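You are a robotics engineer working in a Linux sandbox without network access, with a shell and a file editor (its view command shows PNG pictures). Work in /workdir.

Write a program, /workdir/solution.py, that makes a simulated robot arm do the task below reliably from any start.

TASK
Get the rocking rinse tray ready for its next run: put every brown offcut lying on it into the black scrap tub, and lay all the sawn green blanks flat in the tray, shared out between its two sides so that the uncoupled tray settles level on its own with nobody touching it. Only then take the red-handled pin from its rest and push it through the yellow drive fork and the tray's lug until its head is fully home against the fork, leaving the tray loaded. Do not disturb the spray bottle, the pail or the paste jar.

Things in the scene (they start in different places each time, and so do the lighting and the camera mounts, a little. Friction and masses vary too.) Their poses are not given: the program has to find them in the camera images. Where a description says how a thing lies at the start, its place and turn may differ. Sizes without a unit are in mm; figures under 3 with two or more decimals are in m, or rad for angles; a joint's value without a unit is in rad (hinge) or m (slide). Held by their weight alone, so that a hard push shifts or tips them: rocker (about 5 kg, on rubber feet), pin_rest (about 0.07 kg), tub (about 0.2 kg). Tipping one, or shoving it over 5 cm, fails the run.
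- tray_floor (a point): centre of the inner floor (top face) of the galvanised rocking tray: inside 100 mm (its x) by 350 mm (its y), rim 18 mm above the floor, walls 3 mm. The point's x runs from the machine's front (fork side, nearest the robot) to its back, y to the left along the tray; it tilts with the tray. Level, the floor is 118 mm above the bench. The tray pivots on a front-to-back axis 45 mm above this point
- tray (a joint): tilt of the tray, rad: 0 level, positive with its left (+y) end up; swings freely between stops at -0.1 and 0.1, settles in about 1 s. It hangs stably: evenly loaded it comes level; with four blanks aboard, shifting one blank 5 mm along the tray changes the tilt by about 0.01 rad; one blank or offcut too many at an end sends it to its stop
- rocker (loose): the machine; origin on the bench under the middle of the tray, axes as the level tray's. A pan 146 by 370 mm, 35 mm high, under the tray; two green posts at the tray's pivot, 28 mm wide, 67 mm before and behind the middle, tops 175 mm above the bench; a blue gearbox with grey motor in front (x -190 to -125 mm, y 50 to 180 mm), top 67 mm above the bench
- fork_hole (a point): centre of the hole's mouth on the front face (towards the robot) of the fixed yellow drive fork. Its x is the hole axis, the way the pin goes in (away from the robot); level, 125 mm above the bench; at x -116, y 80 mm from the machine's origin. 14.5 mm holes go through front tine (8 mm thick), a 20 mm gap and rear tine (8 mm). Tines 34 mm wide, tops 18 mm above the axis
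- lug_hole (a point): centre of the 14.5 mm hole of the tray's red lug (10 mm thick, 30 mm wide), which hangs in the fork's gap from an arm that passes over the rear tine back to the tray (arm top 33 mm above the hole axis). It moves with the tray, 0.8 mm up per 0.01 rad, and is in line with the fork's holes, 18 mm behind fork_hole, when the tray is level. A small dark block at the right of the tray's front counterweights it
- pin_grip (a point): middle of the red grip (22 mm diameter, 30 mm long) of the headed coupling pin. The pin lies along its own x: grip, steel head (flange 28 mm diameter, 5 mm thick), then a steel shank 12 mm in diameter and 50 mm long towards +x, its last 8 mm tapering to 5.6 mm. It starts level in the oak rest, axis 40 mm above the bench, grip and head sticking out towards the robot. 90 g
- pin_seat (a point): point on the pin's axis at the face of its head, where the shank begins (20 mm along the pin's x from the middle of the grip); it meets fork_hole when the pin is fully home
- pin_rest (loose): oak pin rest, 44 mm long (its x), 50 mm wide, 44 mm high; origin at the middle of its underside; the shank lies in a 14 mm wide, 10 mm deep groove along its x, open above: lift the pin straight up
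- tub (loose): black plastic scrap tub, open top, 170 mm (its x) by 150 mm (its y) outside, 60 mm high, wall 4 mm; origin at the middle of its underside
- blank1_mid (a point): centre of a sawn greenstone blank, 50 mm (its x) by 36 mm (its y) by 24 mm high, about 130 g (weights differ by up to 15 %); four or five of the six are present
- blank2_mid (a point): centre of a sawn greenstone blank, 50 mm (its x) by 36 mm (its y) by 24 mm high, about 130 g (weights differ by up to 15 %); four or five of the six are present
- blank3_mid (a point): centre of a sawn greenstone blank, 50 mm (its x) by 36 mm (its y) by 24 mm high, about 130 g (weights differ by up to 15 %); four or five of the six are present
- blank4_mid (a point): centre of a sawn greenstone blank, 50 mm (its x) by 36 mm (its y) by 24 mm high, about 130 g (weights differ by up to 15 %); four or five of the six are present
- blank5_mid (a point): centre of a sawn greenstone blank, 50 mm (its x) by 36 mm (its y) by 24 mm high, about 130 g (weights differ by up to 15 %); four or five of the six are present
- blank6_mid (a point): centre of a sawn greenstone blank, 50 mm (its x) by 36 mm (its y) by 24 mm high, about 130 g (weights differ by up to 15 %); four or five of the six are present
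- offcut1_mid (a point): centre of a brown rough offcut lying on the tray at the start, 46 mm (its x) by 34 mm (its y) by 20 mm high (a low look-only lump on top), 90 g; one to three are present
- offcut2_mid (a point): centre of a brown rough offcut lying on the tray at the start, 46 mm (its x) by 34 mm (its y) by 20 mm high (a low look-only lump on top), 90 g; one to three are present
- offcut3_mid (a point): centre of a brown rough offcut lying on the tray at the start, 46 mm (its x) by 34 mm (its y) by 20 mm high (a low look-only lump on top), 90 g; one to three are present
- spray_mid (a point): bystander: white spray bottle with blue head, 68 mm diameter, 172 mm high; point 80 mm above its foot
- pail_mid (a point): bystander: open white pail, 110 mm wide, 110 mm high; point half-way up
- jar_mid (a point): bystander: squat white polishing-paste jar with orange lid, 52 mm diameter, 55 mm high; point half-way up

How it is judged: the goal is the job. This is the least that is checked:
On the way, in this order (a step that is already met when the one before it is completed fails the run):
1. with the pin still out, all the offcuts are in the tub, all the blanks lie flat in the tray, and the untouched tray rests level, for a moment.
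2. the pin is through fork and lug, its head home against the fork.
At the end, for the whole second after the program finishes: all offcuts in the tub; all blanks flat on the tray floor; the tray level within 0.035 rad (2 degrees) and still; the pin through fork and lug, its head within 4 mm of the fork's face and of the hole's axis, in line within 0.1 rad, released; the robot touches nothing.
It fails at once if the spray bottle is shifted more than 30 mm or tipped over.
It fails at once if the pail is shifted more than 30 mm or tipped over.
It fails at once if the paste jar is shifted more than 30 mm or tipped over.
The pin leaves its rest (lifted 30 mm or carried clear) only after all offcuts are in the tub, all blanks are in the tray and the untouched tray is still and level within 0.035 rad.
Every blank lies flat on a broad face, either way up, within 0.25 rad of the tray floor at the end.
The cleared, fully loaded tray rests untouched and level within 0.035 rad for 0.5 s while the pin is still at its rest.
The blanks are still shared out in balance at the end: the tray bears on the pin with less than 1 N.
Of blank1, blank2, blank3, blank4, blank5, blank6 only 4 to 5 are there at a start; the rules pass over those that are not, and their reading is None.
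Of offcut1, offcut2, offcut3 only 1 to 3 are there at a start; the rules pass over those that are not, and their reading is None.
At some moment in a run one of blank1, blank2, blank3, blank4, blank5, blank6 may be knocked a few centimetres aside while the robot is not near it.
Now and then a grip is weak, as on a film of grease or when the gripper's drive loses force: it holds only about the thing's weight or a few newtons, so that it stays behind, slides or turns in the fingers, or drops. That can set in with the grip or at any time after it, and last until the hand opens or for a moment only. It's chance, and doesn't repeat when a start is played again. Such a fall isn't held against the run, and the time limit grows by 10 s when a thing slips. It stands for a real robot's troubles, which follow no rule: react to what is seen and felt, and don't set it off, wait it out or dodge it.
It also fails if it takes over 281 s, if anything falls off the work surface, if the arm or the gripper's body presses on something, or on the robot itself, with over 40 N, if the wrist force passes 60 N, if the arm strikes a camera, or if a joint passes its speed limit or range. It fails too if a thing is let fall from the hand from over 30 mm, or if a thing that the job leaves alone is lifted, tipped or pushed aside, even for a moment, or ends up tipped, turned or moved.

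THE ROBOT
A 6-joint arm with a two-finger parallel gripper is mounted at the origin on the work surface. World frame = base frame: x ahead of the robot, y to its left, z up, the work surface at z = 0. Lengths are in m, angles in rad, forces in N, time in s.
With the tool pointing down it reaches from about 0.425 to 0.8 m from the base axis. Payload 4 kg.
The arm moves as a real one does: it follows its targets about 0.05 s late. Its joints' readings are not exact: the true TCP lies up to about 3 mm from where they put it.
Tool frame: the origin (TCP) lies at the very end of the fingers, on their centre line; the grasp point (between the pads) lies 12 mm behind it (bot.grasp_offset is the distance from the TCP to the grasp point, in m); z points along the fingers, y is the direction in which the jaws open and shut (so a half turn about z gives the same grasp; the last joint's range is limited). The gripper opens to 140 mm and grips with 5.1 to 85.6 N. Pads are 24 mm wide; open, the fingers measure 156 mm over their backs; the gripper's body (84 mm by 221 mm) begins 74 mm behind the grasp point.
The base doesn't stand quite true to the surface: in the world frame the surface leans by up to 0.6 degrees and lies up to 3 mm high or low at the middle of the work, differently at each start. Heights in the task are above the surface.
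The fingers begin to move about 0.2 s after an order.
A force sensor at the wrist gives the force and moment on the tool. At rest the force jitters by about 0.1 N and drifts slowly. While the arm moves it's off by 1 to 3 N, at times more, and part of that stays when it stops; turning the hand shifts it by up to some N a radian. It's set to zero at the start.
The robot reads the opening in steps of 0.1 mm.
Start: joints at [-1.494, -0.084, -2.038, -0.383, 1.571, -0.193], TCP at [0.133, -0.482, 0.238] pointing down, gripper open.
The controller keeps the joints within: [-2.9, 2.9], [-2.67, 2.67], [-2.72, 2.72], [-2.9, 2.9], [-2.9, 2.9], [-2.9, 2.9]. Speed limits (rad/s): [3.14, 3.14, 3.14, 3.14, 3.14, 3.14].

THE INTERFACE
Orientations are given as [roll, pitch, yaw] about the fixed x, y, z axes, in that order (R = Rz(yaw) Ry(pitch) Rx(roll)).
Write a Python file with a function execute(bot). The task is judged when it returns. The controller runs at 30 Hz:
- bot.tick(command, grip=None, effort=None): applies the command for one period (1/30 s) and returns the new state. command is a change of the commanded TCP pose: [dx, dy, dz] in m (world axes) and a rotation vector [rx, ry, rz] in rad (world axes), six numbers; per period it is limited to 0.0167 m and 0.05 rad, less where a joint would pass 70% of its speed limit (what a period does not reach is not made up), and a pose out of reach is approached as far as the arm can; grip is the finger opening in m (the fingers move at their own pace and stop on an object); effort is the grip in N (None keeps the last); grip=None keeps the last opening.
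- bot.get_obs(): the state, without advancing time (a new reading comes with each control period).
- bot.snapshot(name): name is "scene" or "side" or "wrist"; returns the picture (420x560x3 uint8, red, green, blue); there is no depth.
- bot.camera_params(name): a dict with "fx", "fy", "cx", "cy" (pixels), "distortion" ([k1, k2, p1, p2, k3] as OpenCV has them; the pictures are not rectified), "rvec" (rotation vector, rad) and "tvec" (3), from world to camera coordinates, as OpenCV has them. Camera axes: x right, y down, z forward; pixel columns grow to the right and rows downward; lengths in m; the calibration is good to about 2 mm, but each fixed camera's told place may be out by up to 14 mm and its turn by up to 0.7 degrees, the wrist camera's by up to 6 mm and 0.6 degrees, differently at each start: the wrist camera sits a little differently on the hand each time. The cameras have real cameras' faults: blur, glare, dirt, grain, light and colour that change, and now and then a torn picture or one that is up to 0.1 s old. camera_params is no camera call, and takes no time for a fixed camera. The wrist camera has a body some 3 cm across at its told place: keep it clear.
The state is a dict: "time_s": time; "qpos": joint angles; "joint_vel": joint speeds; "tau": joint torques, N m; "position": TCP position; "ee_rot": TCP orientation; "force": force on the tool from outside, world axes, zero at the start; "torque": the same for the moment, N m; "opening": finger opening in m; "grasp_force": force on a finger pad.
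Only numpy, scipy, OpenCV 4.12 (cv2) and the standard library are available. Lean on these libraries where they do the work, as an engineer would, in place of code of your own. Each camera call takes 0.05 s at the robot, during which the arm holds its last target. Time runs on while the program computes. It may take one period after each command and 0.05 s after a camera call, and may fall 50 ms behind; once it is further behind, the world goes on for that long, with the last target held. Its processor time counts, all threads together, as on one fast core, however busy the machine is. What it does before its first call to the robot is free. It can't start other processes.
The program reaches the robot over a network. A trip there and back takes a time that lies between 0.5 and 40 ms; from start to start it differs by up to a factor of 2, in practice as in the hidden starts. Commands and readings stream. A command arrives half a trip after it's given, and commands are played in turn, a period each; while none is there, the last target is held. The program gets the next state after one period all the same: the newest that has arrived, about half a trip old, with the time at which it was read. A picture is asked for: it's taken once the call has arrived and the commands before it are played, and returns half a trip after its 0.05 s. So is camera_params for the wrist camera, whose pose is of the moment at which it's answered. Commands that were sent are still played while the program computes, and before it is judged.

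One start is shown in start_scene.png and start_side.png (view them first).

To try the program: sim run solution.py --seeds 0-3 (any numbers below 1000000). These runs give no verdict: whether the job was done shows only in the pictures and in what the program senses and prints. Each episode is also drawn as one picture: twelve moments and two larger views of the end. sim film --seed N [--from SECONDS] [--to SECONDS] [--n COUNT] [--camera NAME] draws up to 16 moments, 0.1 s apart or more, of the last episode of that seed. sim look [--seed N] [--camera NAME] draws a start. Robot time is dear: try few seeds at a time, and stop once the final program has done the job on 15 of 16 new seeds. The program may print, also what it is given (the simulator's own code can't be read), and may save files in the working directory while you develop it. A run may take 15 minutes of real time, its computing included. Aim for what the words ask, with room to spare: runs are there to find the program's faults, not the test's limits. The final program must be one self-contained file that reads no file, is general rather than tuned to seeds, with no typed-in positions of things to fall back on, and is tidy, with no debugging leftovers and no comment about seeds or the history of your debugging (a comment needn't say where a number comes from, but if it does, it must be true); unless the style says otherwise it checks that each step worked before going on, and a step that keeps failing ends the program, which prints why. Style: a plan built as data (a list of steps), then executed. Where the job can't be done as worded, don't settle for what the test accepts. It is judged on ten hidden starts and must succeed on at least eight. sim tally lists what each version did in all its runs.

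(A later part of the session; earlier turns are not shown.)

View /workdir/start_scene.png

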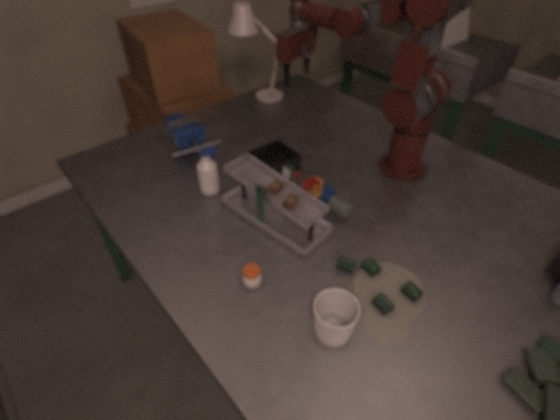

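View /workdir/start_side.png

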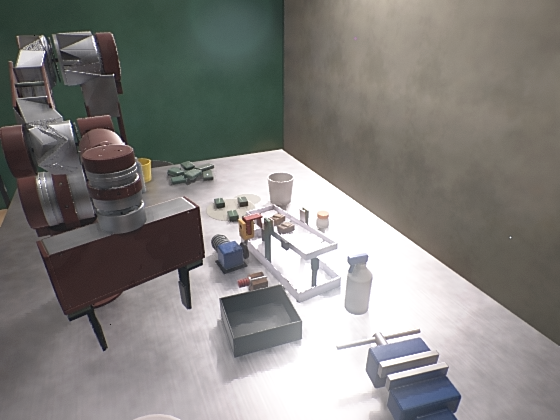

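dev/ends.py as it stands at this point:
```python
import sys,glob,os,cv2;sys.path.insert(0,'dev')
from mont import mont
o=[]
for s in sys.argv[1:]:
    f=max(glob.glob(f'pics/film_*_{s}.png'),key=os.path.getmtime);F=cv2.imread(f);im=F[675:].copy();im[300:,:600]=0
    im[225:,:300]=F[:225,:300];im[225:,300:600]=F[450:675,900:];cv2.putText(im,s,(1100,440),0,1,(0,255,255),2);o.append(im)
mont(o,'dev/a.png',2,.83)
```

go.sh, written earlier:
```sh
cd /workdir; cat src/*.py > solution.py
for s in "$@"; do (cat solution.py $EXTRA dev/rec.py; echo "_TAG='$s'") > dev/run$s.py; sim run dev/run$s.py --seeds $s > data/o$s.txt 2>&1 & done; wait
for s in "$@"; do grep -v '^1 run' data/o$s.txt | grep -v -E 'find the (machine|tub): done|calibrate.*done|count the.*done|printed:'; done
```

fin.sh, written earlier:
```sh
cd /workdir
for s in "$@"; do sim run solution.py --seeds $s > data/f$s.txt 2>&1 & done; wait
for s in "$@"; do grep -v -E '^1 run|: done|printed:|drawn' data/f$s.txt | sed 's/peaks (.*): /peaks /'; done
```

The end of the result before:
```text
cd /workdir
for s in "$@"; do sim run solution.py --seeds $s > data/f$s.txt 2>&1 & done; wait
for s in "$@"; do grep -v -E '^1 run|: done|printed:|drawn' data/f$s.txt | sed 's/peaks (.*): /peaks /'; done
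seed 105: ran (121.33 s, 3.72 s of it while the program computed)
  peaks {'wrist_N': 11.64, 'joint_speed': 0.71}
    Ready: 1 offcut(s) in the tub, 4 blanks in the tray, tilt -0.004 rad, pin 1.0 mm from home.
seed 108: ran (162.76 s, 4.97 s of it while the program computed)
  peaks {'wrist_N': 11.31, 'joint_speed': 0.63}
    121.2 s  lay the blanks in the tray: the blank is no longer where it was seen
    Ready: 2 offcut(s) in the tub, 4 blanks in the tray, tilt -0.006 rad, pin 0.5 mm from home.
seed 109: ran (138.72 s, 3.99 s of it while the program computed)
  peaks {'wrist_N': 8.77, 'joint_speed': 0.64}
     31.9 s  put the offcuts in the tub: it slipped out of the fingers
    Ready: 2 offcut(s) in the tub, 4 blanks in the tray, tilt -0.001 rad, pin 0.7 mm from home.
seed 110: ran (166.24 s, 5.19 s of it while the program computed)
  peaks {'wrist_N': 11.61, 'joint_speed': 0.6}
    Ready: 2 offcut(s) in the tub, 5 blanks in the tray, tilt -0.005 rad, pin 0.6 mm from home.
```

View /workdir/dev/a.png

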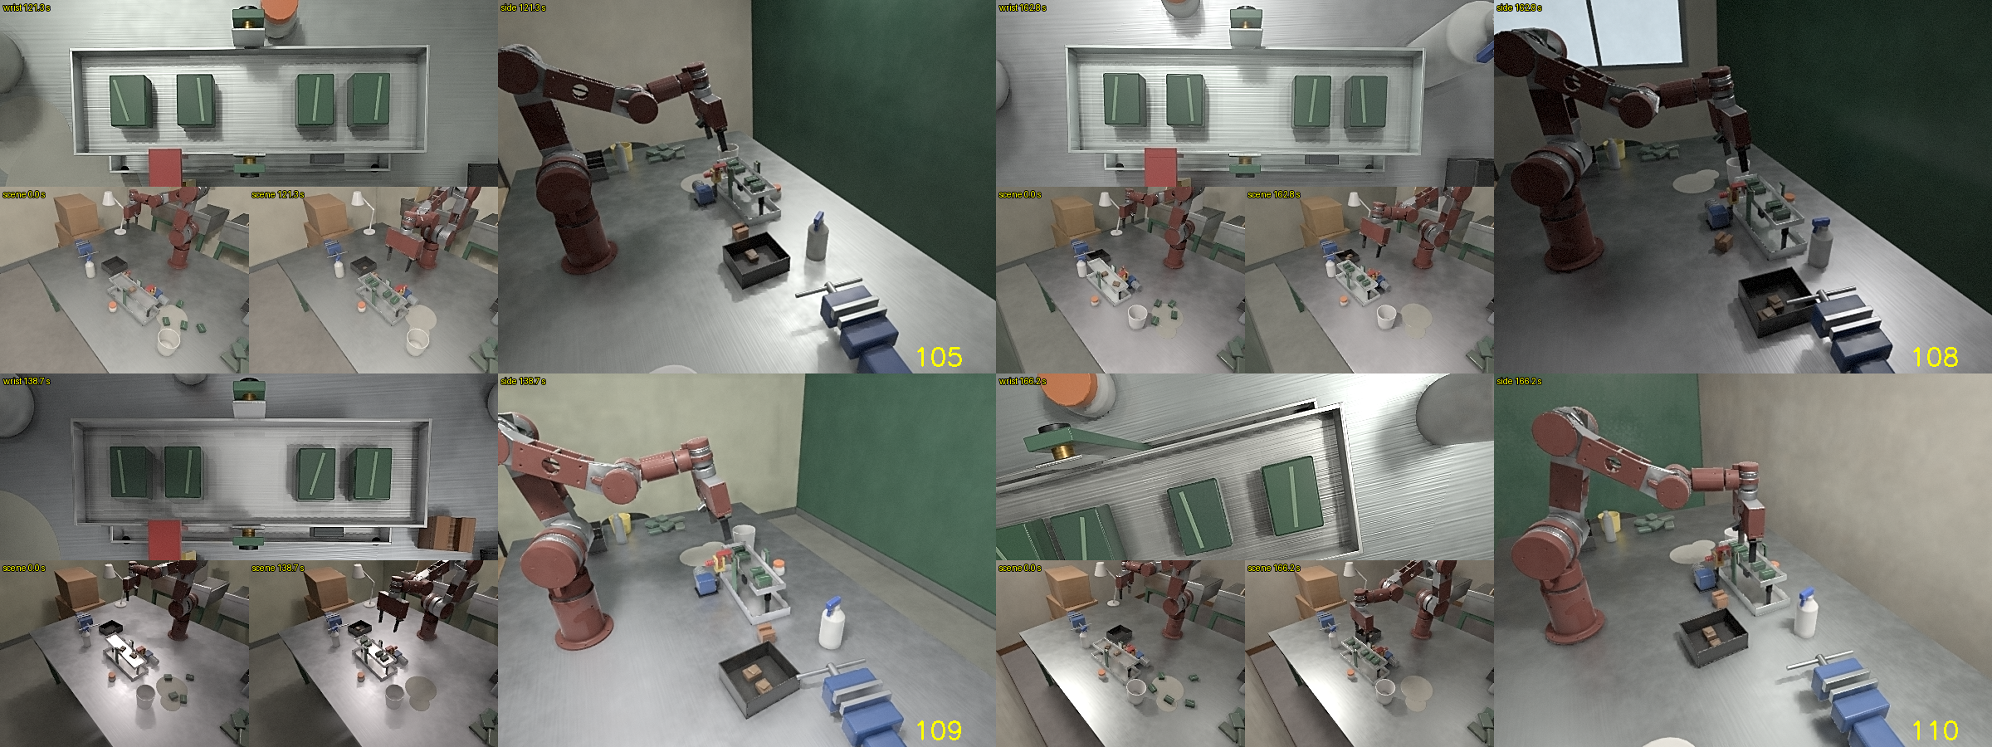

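```bash
cd /workdir && cat data/f108.txt; bash dev/fin.sh 111 112 113 114; python3 dev/ends.py 111 112 113 114
```

View /workdir/dev/a.png

```text
seed 108: ran (162.76 s, 4.97 s of it while the program computed)
  peaks (forces smoothed over 0.04 s; joint_speed as a share of its limit): {'wrist_N': 11.31, 'joint_speed': 0.63}
  printed:
      6.6 s  find the machine: done
     13.7 s  calibrate the wrist camera: done
     13.7 s  find the tub: done
     13.7 s  find the pin in its rest: done
     16.1 s  count the offcuts: done
     43.2 s  put the offcuts in the tub: done
     43.2 s  take the level from the empty tray: done
     47.2 s  find the blanks: done
    121.2 s  lay the blanks in the tray: the blank is no longer where it was seen
    128.3 s  lay the blanks in the tray: done
    139.2 s  balance the tray: done
    147.7 s  take the pin: done
    159.8 s  push the pin home: done
    161.3 s  leave the tray loaded and level: done
    Ready: 2 offcut(s) in the tub, 4 blanks in the tray, tilt -0.006 rad, pin 0.5 mm from home.
seed 108 drawn, picture: /workdir/pics/film_48_108.png
1 run
seed 111: ran (217.42 s, 10.67 s of it while the program computed)
  peaks {'wrist_N': 9.59, 'joint_speed': 0.62}
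    107.8 s  lay the blanks in the tray: the fingers met something on the way down
    Ready: 2 offcut(s) in the tub, 5 blanks in the tray, tilt -0.004 rad, pin 1.8 mm from home.
seed 112: ran (160.91 s, 4.89 s of it while the program computed)
  peaks {'wrist_N': 11.13, 'joint_speed': 0.61}
     20.1 s  put the offcuts in the tub: it slipped out of the fingers
    Ready: 3 offcut(s) in the tub, 4 blanks in the tray, tilt -0.008 rad, pin 0.7 mm from home.
seed 113: ran (145.77 s, 5.29 s of it while the program computed)
  peaks {'wrist_N': 10.01, 'joint_speed': 0.53}
    Ready: 2 offcut(s) in the tub, 4 blanks in the tray, tilt -0.004 rad, pin 1.5 mm from home.
seed 114: ran (163.66 s, 4.72 s of it while the program computed)
  peaks {'wrist_N': 9.46, 'joint_speed': 0.7}
     63.0 s  lay the blanks in the tray: it slipped out of the fingers
    Ready: 3 offcut(s) in the tub, 4 blanks in the tray, tilt -0.003 rad, pin 0.1 mm from home.
```

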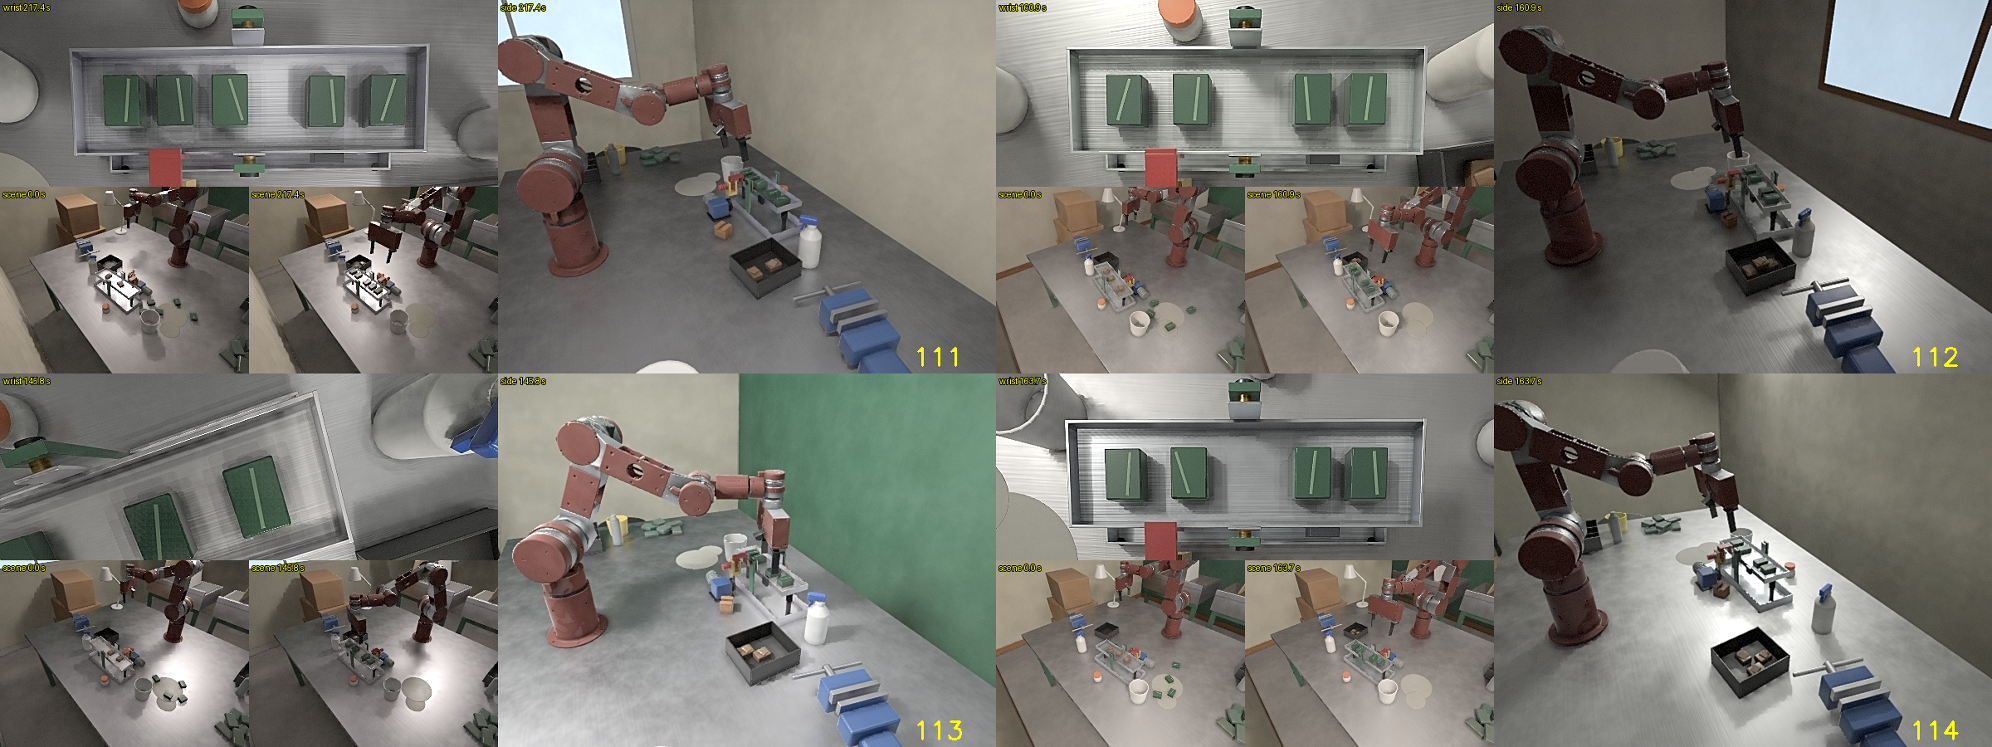

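```bash
cd /workdir && cat data/f111.txt; sim film --seed 111 --from 100 --to 122 --n 16 --camera wrist; sim film --seed 111 --from 104 --to 109 --n 6 --camera scene
```

```text
seed 111: ran (217.42 s, 10.67 s of it while the program computed)
  peaks (forces smoothed over 0.04 s; joint_speed as a share of its limit): {'wrist_N': 9.59, 'joint_speed': 0.62}
  printed:
      6.6 s  find the machine: done
     13.7 s  calibrate the wrist camera: done
     13.7 s  find the tub: done
     13.7 s  find the pin in its rest: done
     15.8 s  count the offcuts: done
     45.2 s  put the offcuts in the tub: done
     45.2 s  take the level from the empty tray: done
     48.5 s  find the blanks: done
    107.8 s  lay the blanks in the tray: the fingers met something on the way down
    184.9 s  lay the blanks in the tray: done
    194.3 s  balance the tray: done
    202.7 s  take the pin: done
    214.4 s  push the pin home: done
    216.0 s  leave the tray loaded and level: done
    Ready: 2 offcut(s) in the tub, 5 blanks in the tray, tilt -0.004 rad, pin 1.8 mm from home.
seed 111 drawn, picture: /workdir/pics/film_49_111.png
1 run
picture: /workdir/pics/part_4_111.png
picture: /workdir/pics/part_5_111.png
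```

View /workdir/pics/part_4_111.png

View /workdir/pics/part_5_111.png

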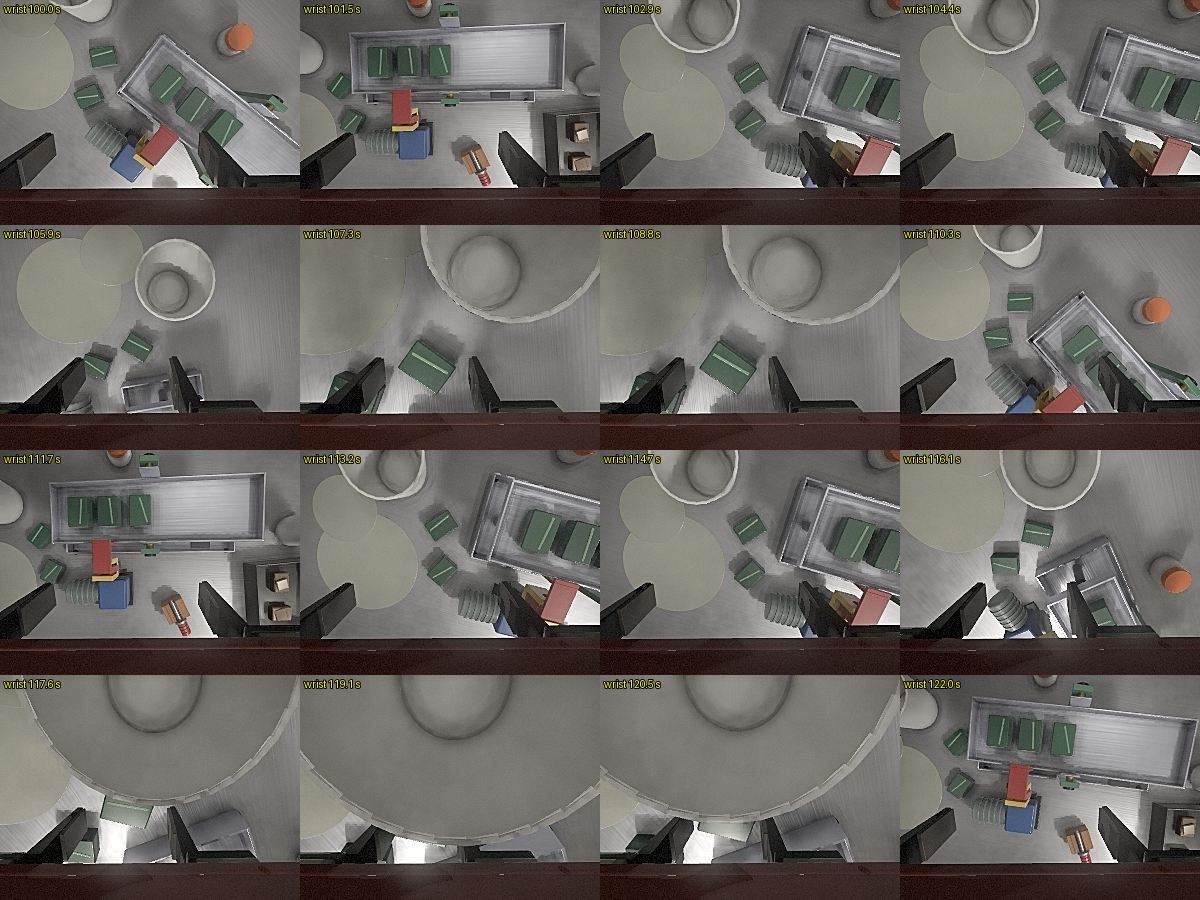

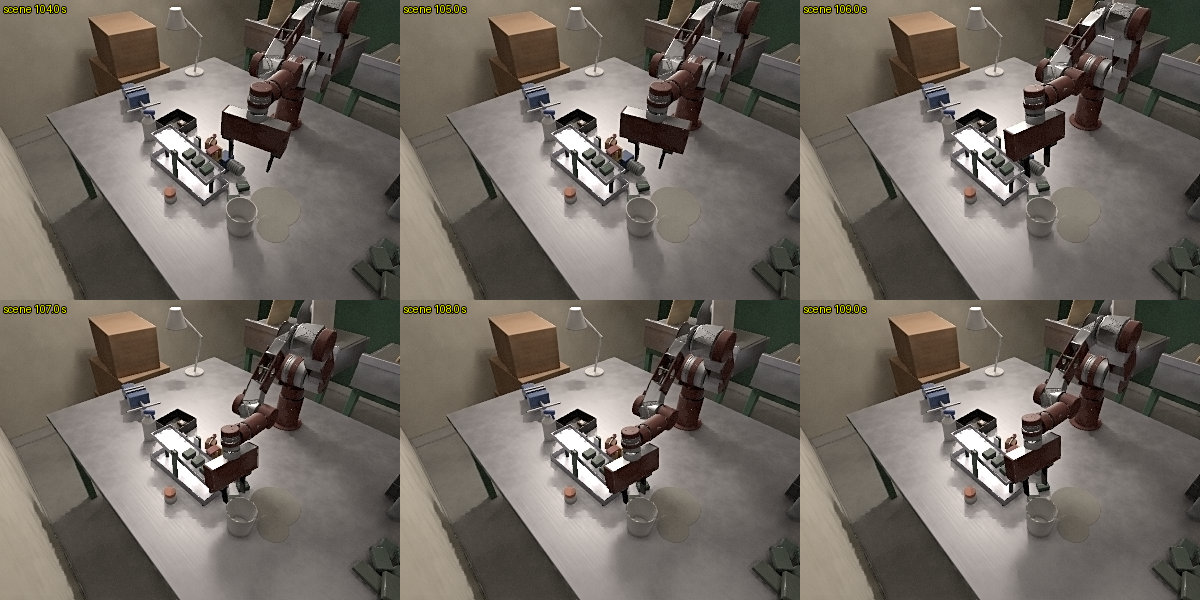

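```bash
cd /workdir && p=$(sim film --seed 111 --from 122 --to 185 --n 16 --camera wrist | sed 's/picture: //'); cp $p dev/b.png; bash dev/fin.sh 115 116 117 118; python3 dev/ends.py 115 116 117 118
```

View /workdir/dev/b.png

View /workdir/dev/a.png

```text
seed 115: ran (102.42 s, 4.58 s of it while the program computed)
  peaks {'wrist_N': 11.31, 'joint_speed': 0.69}
     50.8 s  put the offcuts in the tub: the fingers closed to 1 mm, not 34 mm
     76.3 s  put the offcuts in the tub: the fingers closed to 1 mm, not 46 mm
     83.5 s  put the offcuts in the tub: the fingers closed to 1 mm, not 46 mm
     91.0 s  put the offcuts in the tub: the fingers closed to 1 mm, not 46 mm
     98.4 s  put the offcuts in the tub: the fingers closed to 1 mm, not 46 mm
    Stopped: could not put the offcuts in the tub: the fingers closed to 1 mm, not 46 mm.
seed 116: ran (131.32 s, 3.86 s of it while the program computed)
  peaks {'wrist_N': 9.75, 'joint_speed': 0.6}
    Ready: 2 offcut(s) in the tub, 4 blanks in the tray, tilt -0.008 rad, pin 1.7 mm from home.
seed 117: ran (139.96 s, 4.05 s of it while the program computed)
  peaks {'wrist_N': 18.29, 'joint_speed': 0.55}
    Ready: 1 offcut(s) in the tub, 4 blanks in the tray, tilt -0.021 rad, pin 1.8 mm from home.
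seed 118: ran (132.21 s, 3.57 s of it while the program computed)
  peaks {'wrist_N': 7.87, 'joint_speed': 0.65}
    Ready: 1 offcut(s) in the tub, 4 blanks in the tray, tilt -0.007 rad, pin 2.2 mm from home.
```

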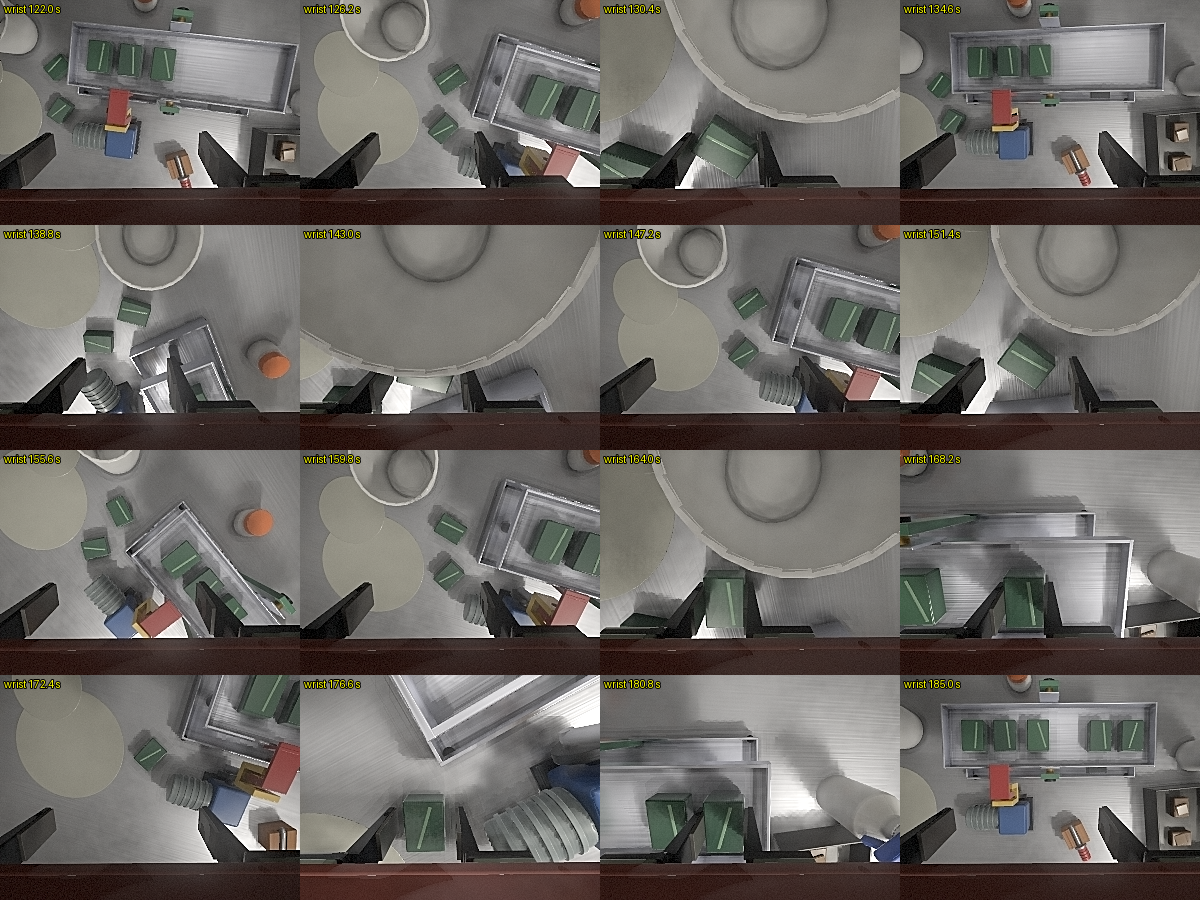

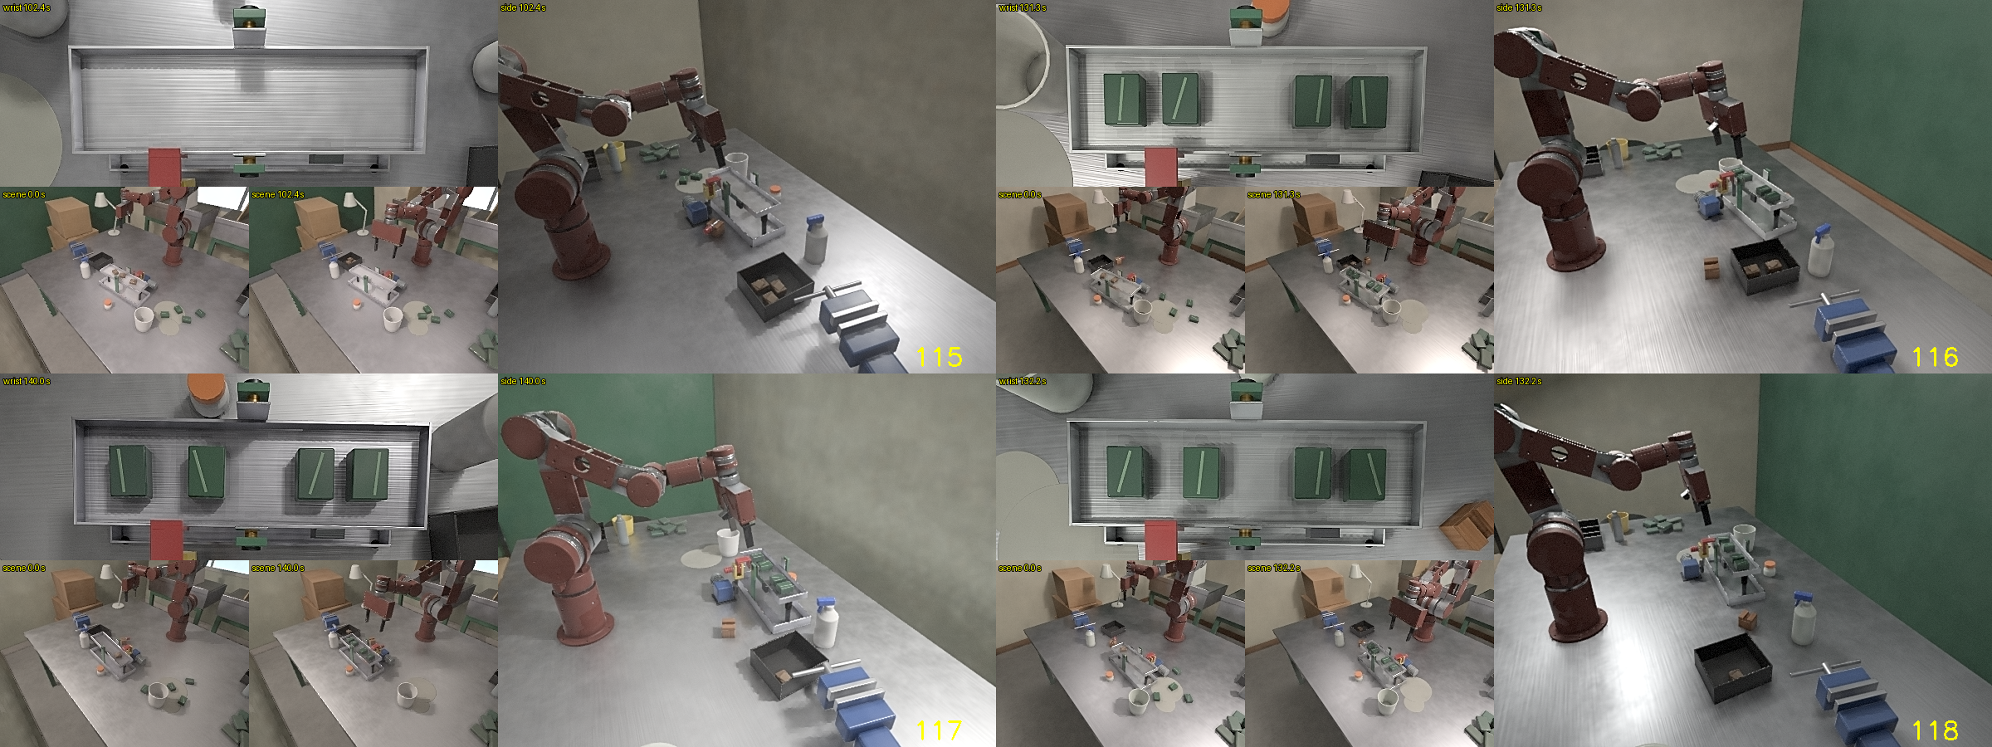

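```bash
cd /workdir && echo 'PLAN=PLAN[:7]' > dev/short.py; (EXTRA=dev/short.py bash dev/go.sh 115 &  sleep 3; bash dev/go.sh 117 111; wait); cat data/r115.txt; tail -32 data/r117.txt; sed -n '/^def block_patches/,$p' src/b_vision.py; cat src/c_arm.py
```

```text
seed 115: ran (96.34 s, 3.88 s of it while the program computed)
  peaks (forces smoothed over 0.04 s; joint_speed as a share of its limit): {'wrist_N': 5.77, 'joint_speed': 0.69}
     13.4 s  find the pin in its rest: done
     61.1 s  put the offcuts in the tub: the fingers closed to 1 mm, not 46 mm
     68.3 s  put the offcuts in the tub: the fingers closed to 1 mm, not 46 mm
     75.8 s  put the offcuts in the tub: the fingers closed to 1 mm, not 46 mm
     83.8 s  put the offcuts in the tub: the fingers closed to 1 mm, not 34 mm
     92.1 s  put the offcuts in the tub: the fingers closed to 1 mm, not 46 mm
    Stopped: could not put the offcuts in the tub: the fingers closed to 1 mm, not 46 mm.
seed 115 drawn, picture: /workdir/pics/film_57_115.png
seed 117: ran (152.82 s, 4.58 s of it while the program computed)
  peaks (forces smoothed over 0.04 s; joint_speed as a share of its limit): {'wrist_N': 20.05, 'joint_speed': 0.55}
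     13.7 s  find the pin in its rest: done
     29.6 s  put the offcuts in the tub: done
     29.6 s  take the level from the empty tray: done
     33.3 s  find the blanks: done
    106.9 s  lay the blanks in the tray: done
    118.8 s  balance the tray: done
    126.8 s  take the pin: done
    148.8 s  push the pin home: done
    Stopped: could not leave the tray loaded and level: its check never held.
seed 117 drawn, picture: /workdir/pics/film_59_117.png
seed 111: ran (196.28 s, 12.38 s of it while the program computed)
  peaks (forces smoothed over 0.04 s; joint_speed as a share of its limit): {'wrist_N': 7.89, 'joint_speed': 0.62}
     13.7 s  find the pin in its rest: done
     44.8 s  put the offcuts in the tub: done
     44.8 s  take the level from the empty tray: done
     48.1 s  find the blanks: done
    Stopped: could not lay the blanks in the tray: its check never held.
seed 111 drawn, picture: /workdir/pics/film_58_111.png
   6.5 v2 find_machine (array([ 0.5956, -0.0269, -0.0052,  0.    ,  0.    ,  0.0925]), -0.0019, 0.71)
  13.4 v5 fit_mount (array([ 0.5902, -0.029 , -0.0001, -0.0004,  0.0014,  0.0927]), -0.0039, 0.65)
  13.4 v5 find_tub (array([ 0.5022, -0.4223,  0.0003,  0.    ,  0.    ,  0.0873]), 0.81)
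  13.4 v5 find_tub (array([ 0.4974, -0.4222,  0.0003,  0.    ,  0.    ,  0.0873]), 0.63)
  13.4 v5 fit_pin_rest (array([ 0.4564, -0.0756,  0.0002,  0.    ,  0.    ,  0.5353]), np.float64(0.8846153846153846))
  13.4 v5 fit_pin_rest (array([ 0.4565, -0.0754,  0.0002,  0.    ,  0.    ,  0.5381]), np.float64(0.8461538461538461))
  13.4 v5 fit_pin_rest (array([ 0.456 , -0.0761,  0.0002,  0.    ,  0.    ,  0.5295]), np.float64(0.8846153846153846))
  13.4 v5 fit_pin_rest (array([ 0.4605, -0.1193,  0.0002,  0.    ,  0.    , -0.517 ]), np.float64(0.0))
  13.4 v5 find_blocks 594,-106 y-77 h20 s0.86 | 580,-44 y-14 h20 s0.89 | 577,57 y87 h20 s0.90
  13.4 v5 find_blocks 577,56 y86 h20 s0.85 | 580,-44 y-14 h20 s0.87 | 593,-107 y-77 h20 s0.85
  15.3 v6 measure_tilt [-0.0051  0.7302]
  15.6 v7 measure_tilt [-0.0053  0.7298]
  15.6 v7 find_blocks 581,-44 y-14 h20 s0.85 | 593,-107 y-77 h20 s0.84 | 577,56 y86 h20 s0.88
  26.3 v8 find_blocks 466,-426 y-383 h20 s0.85
  28.3 v9 measure_tilt [0.0971 0.7062]
  28.6 v10 measure_tilt [0.097  0.7131]
  28.6 v10 find_blocks 593,-103 y-77 h20 s0.89 | 580,-41 y-14 h20 s0.80
  41.8 v11 find_blocks 466,-426 y-397 h20 s0.83 | 542,-419 y-397 h20 s0.87
  43.9 v12 measure_tilt [0.0166 0.7396]
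  44.2 v13 measure_tilt [0.0163 0.7151]
  44.2 v13 find_blocks 581,-43 y-14 h20 s0.80
  54.1 v14 find_blocks 464,-426 y-386 h20 s0.85 | 497,-393 y-357 h20 s0.80 | 539,-420 y-387 h20 s0.89
  56.4 v15 measure_tilt [0.0011 0.7186]
  56.6 v16 measure_tilt [0.0008 0.7123]
  56.6 v16 find_blocks 600,19 y47 h20 s0.64
  63.5 v17 measure_tilt [0.0005 0.739 ]
  63.8 v18 measure_tilt [0.0004 0.723 ]
  63.8 v18 find_blocks 600,19 y47 h20 s0.64
  70.8 v19 measure_tilt [0.0003 0.7383]
  71.0 v20 measure_tilt [0.0006 0.728 ]
  71.0 v20 find_blocks 600,20 y48 h20 s0.65
  78.2 v21 measure_tilt [-0.0001  0.739 ]
  78.5 v22 measure_tilt [0.0006 0.7143]
  78.5 v22 find_blocks 600,19 y47 h20 s0.65
  87.2 v23 measure_tilt [0.0007 0.719 ]
  87.5 v24 measure_tilt [0.0007 0.7077]
  87.5 v24 find_blocks 600,18 y46 h20 s0.64
  94.5 v25 measure_tilt [-0.0003  0.7409]
  94.8 v26 measure_tilt [0.0007 0.7225]
  94.8 v26 find_blocks 600,19 y47 h20 s0.64
  70.4 v19 measure_tilt [-0.0547  0.3188]
  70.7 v20 measure_tilt [-0.072   0.3733]
  71.0 v21 measure_tilt [-0.0715  0.3651]
  71.0 v21 find_blocks 651,-61 y59 h24 s0.94 | 653,-4 y116 h24 s0.84
  73.1 v22 find_blocks 513,326 y446 h24 s0.89 | 652,227 y354 h24 s0.85
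  85.8 v23 measure_tilt [-0.056  0.325]
  86.1 v24 measure_tilt [-0.0718  0.3678]
  86.4 v25 measure_tilt [-0.0711  0.3626]
  86.4 v25 find_blocks 651,-61 y59 h24 s0.93 | 653,-4 y116 h24 s0.82 | 645,-186 y-67 h24 s0.92
  88.4 v26 find_blocks 652,227 y354 h24 s0.87
 102.6 v27 measure_tilt [-0.0734  0.3667]
 102.8 v28 measure_tilt [-0.0728  0.3659]
 102.8 v28 find_blocks 652,-58 y62 h24 s0.96 | 655,3 y123 h24 s0.86 | 644,-183 y-64 h24 s0.87 | 642,-235 y-116 h24 s0.81
 106.9 v30 find_blocks 
 106.9 v30 find_blocks 
 106.9 v30 find_pail (array([0.6654, 0.3257, 0.1127]), 0.97)
 106.9 v30 find_pail (array([0.6637, 0.324 , 0.1127]), 0.81)
 108.8 v31 measure_tilt [-0.0717  0.3767]
 109.1 v32 measure_tilt [-0.0713  0.3743]
 109.1 v32 find_blocks 652,-58 y62 h24 s0.95 | 655,3 y123 h24 s0.83 | 644,-183 y-64 h24 s0.87 | 642,-235 y-116 h24 s0.81
 118.5 v33 measure_tilt [-0.0047  0.3907]
 118.8 v34 measure_tilt [-0.0042  0.3846]
 118.8 v34 find_blocks 650,-94 y24 h24 s0.95 | 655,5 y122 h24 s0.90 | 642,-233 y-116 h24 s0.77 | 644,-181 y-64 h24 s0.85
 121.8 v36 fit_pin (array([ 0.3948, -0.2145,  0.0413,  0.0021,  0.0019, -0.4067]), np.float64(0.039780127080352105), np.float64(0.6593406593406593))
 129.3 v37 fit_held_pin (array([-0.0002, -0.0002, -0.0001,  0.0002,  0.0003, -0.0017]), np.float64(0.4716981132075472))
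 140.8 v40 fit_pin (array([ 0.5158, -0.0346,  0.1243,  0.0027, -0.0634, -0.056 ]), np.float64(0.1223749792503628), np.float64(0.5510204081632653))
 150.1 v42 measure_tilt [-0.0337  0.4006]
 150.4 v43 measure_tilt [-0.0356  0.3716]
 150.4 v43 find_blocks 650,-95 y24 h24 s0.94 | 656,4 y122 h24 s0.84 | 644,-182 y-64 h24 s0.85 | 642,-234 y-116 h24 s0.77
 150.9 v44 measure_tilt [-0.0335  0.3852]
 151.2 v45 measure_tilt [-0.0332  0.389 ]
 151.2 v45 find_blocks 650,-95 y24 h24 s0.93 | 655,4 y122 h24 s0.91 | 644,-182 y-64 h24 s0.85 | 642,-234 y-116 h24 s0.79
def block_patches(view, colour, lookalikes):
    """Patches of a colour, each cut out halfway between its own tint and that of its surroundings."""
    tint = cv2.morphologyEx(cv2.blur(view.tint(colour), (3, 3)), cv2.MORPH_CLOSE, np.ones((3, 3), np.uint8))
    for solid, pose in lookalikes:
        outline = view.silhouette(apply(pose, solid.corners))
        cv2.polylines(cv2.fillConvexPoly(tint, outline, 0), [outline], True, 0, 4)
    cores = cv2.erode(cv2.blur(tint, (7, 7)), np.ones((5, 5), np.uint8))
    taken = np.zeros(tint.shape, bool)
    for _ in range(20):
        _, peak, _, (column, row) = cv2.minMaxLoc(cores)
        if peak < 0.07:
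            return
        ground = np.percentile(tint[max(row - 50, 0):row + 50:2, max(column - 50, 0):column + 50:2], 30)
        level = min((peak + ground) / 2, 0.99 * tint[row, column])
        _, labels = cv2.connectedComponents((tint > level).astype(np.uint8))
        patch = labels == labels[row, column]
        cores[cv2.dilate(patch.astype(np.uint8), np.ones((7, 7), np.uint8)) > 0] = 0
        if peak - ground > 0.055 and not taken[patch].any():
            yield patch
        taken |= patch


def fit_block(view, kind, patch, pixels, support, turns):
    """The posture and pose on a supporting plane that best explain some pixels of a patch."""
    def fitted(solid, shown, turn):
        guess = view.footprint(pixels, support @ frame(z=solid.corners[:, Z].max() + shown.corners[:, Z].mean()))[0]
        guess = guess @ frame(z=-shown.corners[:, Z].mean(), yaw=turn)
        pose, edges = fit_pose([view], [shown], guess, {X: 8 * MM, Y: 8 * MM, YAW: 0.4})
        drawn = cv2.fillConvexPoly(np.zeros(patch.shape, np.uint8), view.silhouette(apply(pose, shown.corners)), 1)
        covered = cv2.dilate(drawn, np.ones((3, 3), np.uint8))[pixels[:, 1], pixels[:, 0]].mean()
        filled = np.count_nonzero(drawn & patch) / max(np.count_nonzero(drawn * view.clear), 1)
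        return Block(pose, solid, (0.7 * filled * covered + 0.3 * edges) * (edges > 0.25), view.tool)

    def best_of(solids):  # a block's sides may show its colour or only mirror their surroundings
        return max((fitted(solid, shown, turn) for solid in solids for shown in (solid, TOP_FACES[solid])
                    for turn in turns), key=lambda block: block.score)

    flat = best_of(POSTURES[kind][:1])
    standing = best_of(POSTURES[kind][1:]) if flat.score < 0.75 else flat
    return standing if standing.score > flat.score + 0.08 else flat


def find_blocks(view, kind, support_at, lookalikes=()):
    """The blanks or offcuts in a view, leaving out known things of their colour [(solid, pose)].

    support_at(view, pixel) gives the plane that a block seen there rests on, or None to pass it over.
    """
    blocks = []
    for patch in block_patches(view, POSTURES[kind][0].colour, lookalikes):
        pixels = np.argwhere(patch)[:, ::-1]
        support = support_at(view, pixels.mean(0))
        if support is None:
            continue
        pose, length, width = view.footprint(pixels, support @ frame(z=12 * MM))
        share = len(pixels) / cv2.contourArea(view.silhouette(apply(pose, POSTURES[kind][0].corners)))
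        if not 0.4 < share < 5.5 or width < 18 * MM:
            continue
        if share < 1.5:
            turns = (0,) if length > 1.2 * width else (0, np.pi / 2)
            blocks.append(fit_block(view, kind, patch, pixels, support, turns))
            continue
        count = round(share)
        starts = view.project(apply(pose, [(length * ((i + 0.5) / count - 0.5), 0, 0) for i in range(count)]))
        labels = kmeans2(pixels.astype(float), starts, minit="matrix")[1]
        blocks += [fit_block(view, kind, patch, pixels[labels == i], support, np.arange(4) * np.pi / 4)
                   for i in np.unique(labels)]
    return [block for block in blocks if block.score > 0.6]


# ---------------------------------------------------------------- moving the arm

PERIOD = 1 / 30
RAMP, BLEND = 19, 12  # periods spent getting up to speed, and shared by two legs of a move
WIDE_OPEN = 140 * MM
DOWN = frame(roll=np.pi)
SHOULDER_HEIGHT, SIDE_OFFSET, WRIST_LINK, TOOL_LINK = 0.305, 0.096, 0.227, 0.26


def coordinates(tool):
    """x, y, z and the turns away from pointing down, with the yaw unwrapped as the last joint needs it."""
    roll, pitch, yaw = Rotation.from_matrix((tool @ DOWN)[:3, :3]).as_euler("xyz")
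    middle = heading(origin(tool)) - 0.19
    return np.array([*origin(tool), roll, pitch, middle + (yaw - middle + np.pi) % (2 * np.pi) - np.pi])


def wrist_turn(tool):
    """How far the last joint is from the middle of its range, roughly."""
    return abs(coordinates(tool)[YAW] - heading(origin(tool)) + 0.19)


def reachable(tool):
    """Whether the last joint is in range and the elbow is neither folded up nor stretched out."""
    wrist = apply(tool, (0, 0, -TOOL_LINK))
    radius = norm(wrist[:2])
    lean = np.arctan2(tool[:2, Z] @ wrist[:2] / radius, -tool[Z, Z])
    out = np.sqrt(max(radius ** 2 - SIDE_OFFSET ** 2, 0)) - WRIST_LINK * np.cos(lean)
    up = wrist[Z] - WRIST_LINK * np.sin(lean) - SHOULDER_HEIGHT
    nearest = np.hypot(out, max(up, 0))  # on the way down from above
    return wrist_turn(tool) < 2.7 and out > 0.11 and up > -0.18 and nearest > 0.16 and np.hypot(out, up) < 0.61


class Arm:
    """Smooth and guarded moves, and the gripper. Raises Setback on a bump or when a held thing is lost."""

    def __init__(self, bot):
        self.bot = bot
        self.grip, self.effort, self.held_width = WIDE_OPEN, 40.0, None
        self.state = bot.get_obs()
        self.target = self.pose

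    @property
    def pose(self):
        return frame(*self.state["position"], *self.state["ee_rot"])

    @property
    def force(self):
        return np.array(self.state["force"])

    @property
    def opening(self):
        return self.state["opening"]

    def step(self, pose):
        turn = Rotation.from_matrix(pose[:3, :3] @ self.target[:3, :3].T).as_rotvec()
        self.state = self.bot.tick(np.append(origin(pose) - origin(self.target), turn), self.grip, self.effort)
        self.target = pose
        if self.held_width and self.opening < self.held_width / 2:
            self.held_width = None
            raise Setback("it slipped out of the fingers")

    def wait(self, seconds):
        """Hold still; gives the mean force meanwhile."""
        forces = []
        for _ in range(max(1, round(seconds / PERIOD))):
            self.step(self.target)
            forces.append(self.force)
        return np.mean(forces, axis=0)

    def glide(self, *poses, speed=0.46, open_above=np.inf):
        """Pass smoothly through the poses, rounding the corners; opens the fingers wide above a given height."""
        points = np.array([coordinates(pose) for pose in (self.target, *poses)])
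        steps = np.zeros((BLEND, 6))
        for leg in np.diff(points, axis=0):
            if norm(leg) > 1e-5:
                cruise = max(norm(leg[:3]) / speed, norm(leg[3:]) / 1.35) / PERIOD
                paces = np.convolve(np.ones(int(cruise) + 1), np.hanning(RAMP + 2)[1:-1])
                steps = np.vstack([steps, np.zeros((len(paces) - BLEND, 6))])
                steps[-len(paces):] += np.outer(paces / paces.sum(), leg)
        at_rest, trail = self.force, [self.pose]
        for point in points[0] + np.cumsum(steps[steps.any(axis=1)], axis=0):
            if self.pose[Z, 3] > open_above:
                self.spread(WIDE_OPEN)
            self.step(frame(*point) @ DOWN)
            trail.append(self.pose)
            if min(norm(self.force - at_rest), norm(self.force)) > 18:
                for pose in trail[:-6:-1]:
                    self.step(pose)
                self.settle()
                raise Setback("the hand bumped into something")

    def settle(self):
        """Come to rest in free space; if the controller cut a command short, carry on from the pose reached."""
        def astray():
            miss = coordinates(self.pose) - coordinates(self.target)
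            return norm(miss[:3]) > 1.0 * MM or norm(miss[3:]) > 0.004

        positions = []
        for _ in range(30):
            self.wait(PERIOD)
            positions.append(origin(self.pose))
            if len(positions) > 4 and np.ptp(positions[-5:], axis=0).max() < 0.25 * MM:
                break
        if astray():
            self.wait(0.4)
        if astray():
            self.target = self.pose

    def travel(self, goal, height, open_above=np.inf):
        """Go to the goal by way of at least the given height, keeping away from the base."""
        start = self.target
        first, last = (raised(pose, max(0.0, height - pose[Z, 3])) for pose in (start, goal))
        route = [first, last, goal]
        midway = (coordinates(first) + coordinates(last)) / 2
        if norm(midway[:2]) < 0.4 and norm(origin(last) - origin(first)) > 0.3:
            midway[:2] *= 0.5 / norm(midway[:2])
            route.insert(1, frame(*midway) @ DOWN)
        self.glide(*route, open_above=open_above)
        self.settle()
        if norm(origin(self.pose) - origin(goal)) > 3 * MM:
            self.glide(goal)
            self.settle()
        if norm(origin(self.pose) - origin(goal)) > 5 * MM:
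            raise Setback("the arm cannot reach that far")

    def feel(self, goal, speed, limit):
        """Move straight to the goal, but stop at a force over the limit; says whether it did stop."""
        at_rest = self.wait(0.1)
        start, end = coordinates(self.target), coordinates(goal)
        periods = max(norm((end - start)[:3]) / speed, norm((end - start)[3:]) / 0.3) / PERIOD
        paces = np.convolve(np.ones(int(periods) + 1), np.hanning(10))
        for share in np.cumsum(paces) / paces.sum():
            self.step(frame(*start + share * (end - start)) @ DOWN)
            if norm(self.force - at_rest) > limit:
                self.step(frame(*(start - end)[:3] / norm((start - end)[:3]) * 0.5 * MM) @ self.pose)
                return True
        return False

    def stroke(self, shift, pressure=6.0):
        """Come down on what is just below, and bear on it while moving sideways by the shift."""
        at_rest, start, sunk, share = self.wait(0.2), self.target, 0.0, 0.0
        while share < 1:
            force = self.force - at_rest
            if norm(force) > 25 or abs(sunk) > 14 * MM:
                raise Setback("it cannot be dragged")
            sunk += 0.15 * MM * np.clip(1 - force[Z] / pressure, -2, 1)
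            if share or force[Z] > pressure / 2:
                share += 0.03 * PERIOD / norm(shift)
            self.step(frame(*shift * share) @ raised(start, -sunk))

    def wait_for_fingers(self):
        self.wait(0.3)
        for _ in range(45):
            before = self.opening
            self.wait(2 * PERIOD)
            arrived = abs(self.opening - self.grip) < 1.5 * MM
            if arrived or (abs(self.opening - before) < 0.15 * MM and self.state["grasp_force"] > 0.2):
                return

    def spread(self, width):
        """Set the fingers going to a width without waiting for them."""
        self.grip, self.held_width = width, None

    def open(self, width):
        self.spread(width)
        if abs(self.opening - width) > 1.5 * MM:
            self.wait_for_fingers()

    def close_on(self, width, effort, tolerance):
        """Grip something of about the given width."""
        before = self.grip
        self.grip, self.effort = 0.0, effort
        self.wait_for_fingers()
        gripped = self.opening
        if abs(gripped - width) > tolerance:
            self.open(before)
            raise Setback(f"the fingers closed to {gripped / MM:.0f} mm, not {width / MM:.0f} mm")
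        self.held_width = gripped


# ---------------------------------------------------------------- room for the hand

def outline_points(solids, pose):
    """Points along all the edges of a body."""
    return np.vstack([apply(pose, solid.middles + share * solid.spans) for solid in solids for share in (-0.3, 0.3)])


def column_points(top, radius):
    turns, heights = np.meshgrid(np.arange(0, 2 * np.pi, 0.15), np.arange(top[Z], 0, -0.015))
    return np.column_stack([top[X] + radius * np.cos(turns.ravel()), top[Y] + radius * np.sin(turns.ravel()),
                            heights.ravel()])


def clearance(tool, opening, obstacles):
    """The room between the hand and the obstacle points on the way down to a pose; the body's counts half."""
    near = obstacles[norm(obstacles[:, :2] - apply(tool, (0, 0, -0.1))[:2], axis=1) < 0.17]
    near = np.vstack([near - (0, 0, height) for height in (0, 0.04, 0.08, 0.12)])
    near = apply(inv(tool), near[near[:, Z] > tool[Z, 3] - 0.02])
    gaps = [norm(np.maximum(low - near, near - high).clip(0), axis=1).min(initial=0.05)
            for low, high in hand_boxes(opening)]
    return min(*gaps[:2], min(gaps[2:]) / 2)
```

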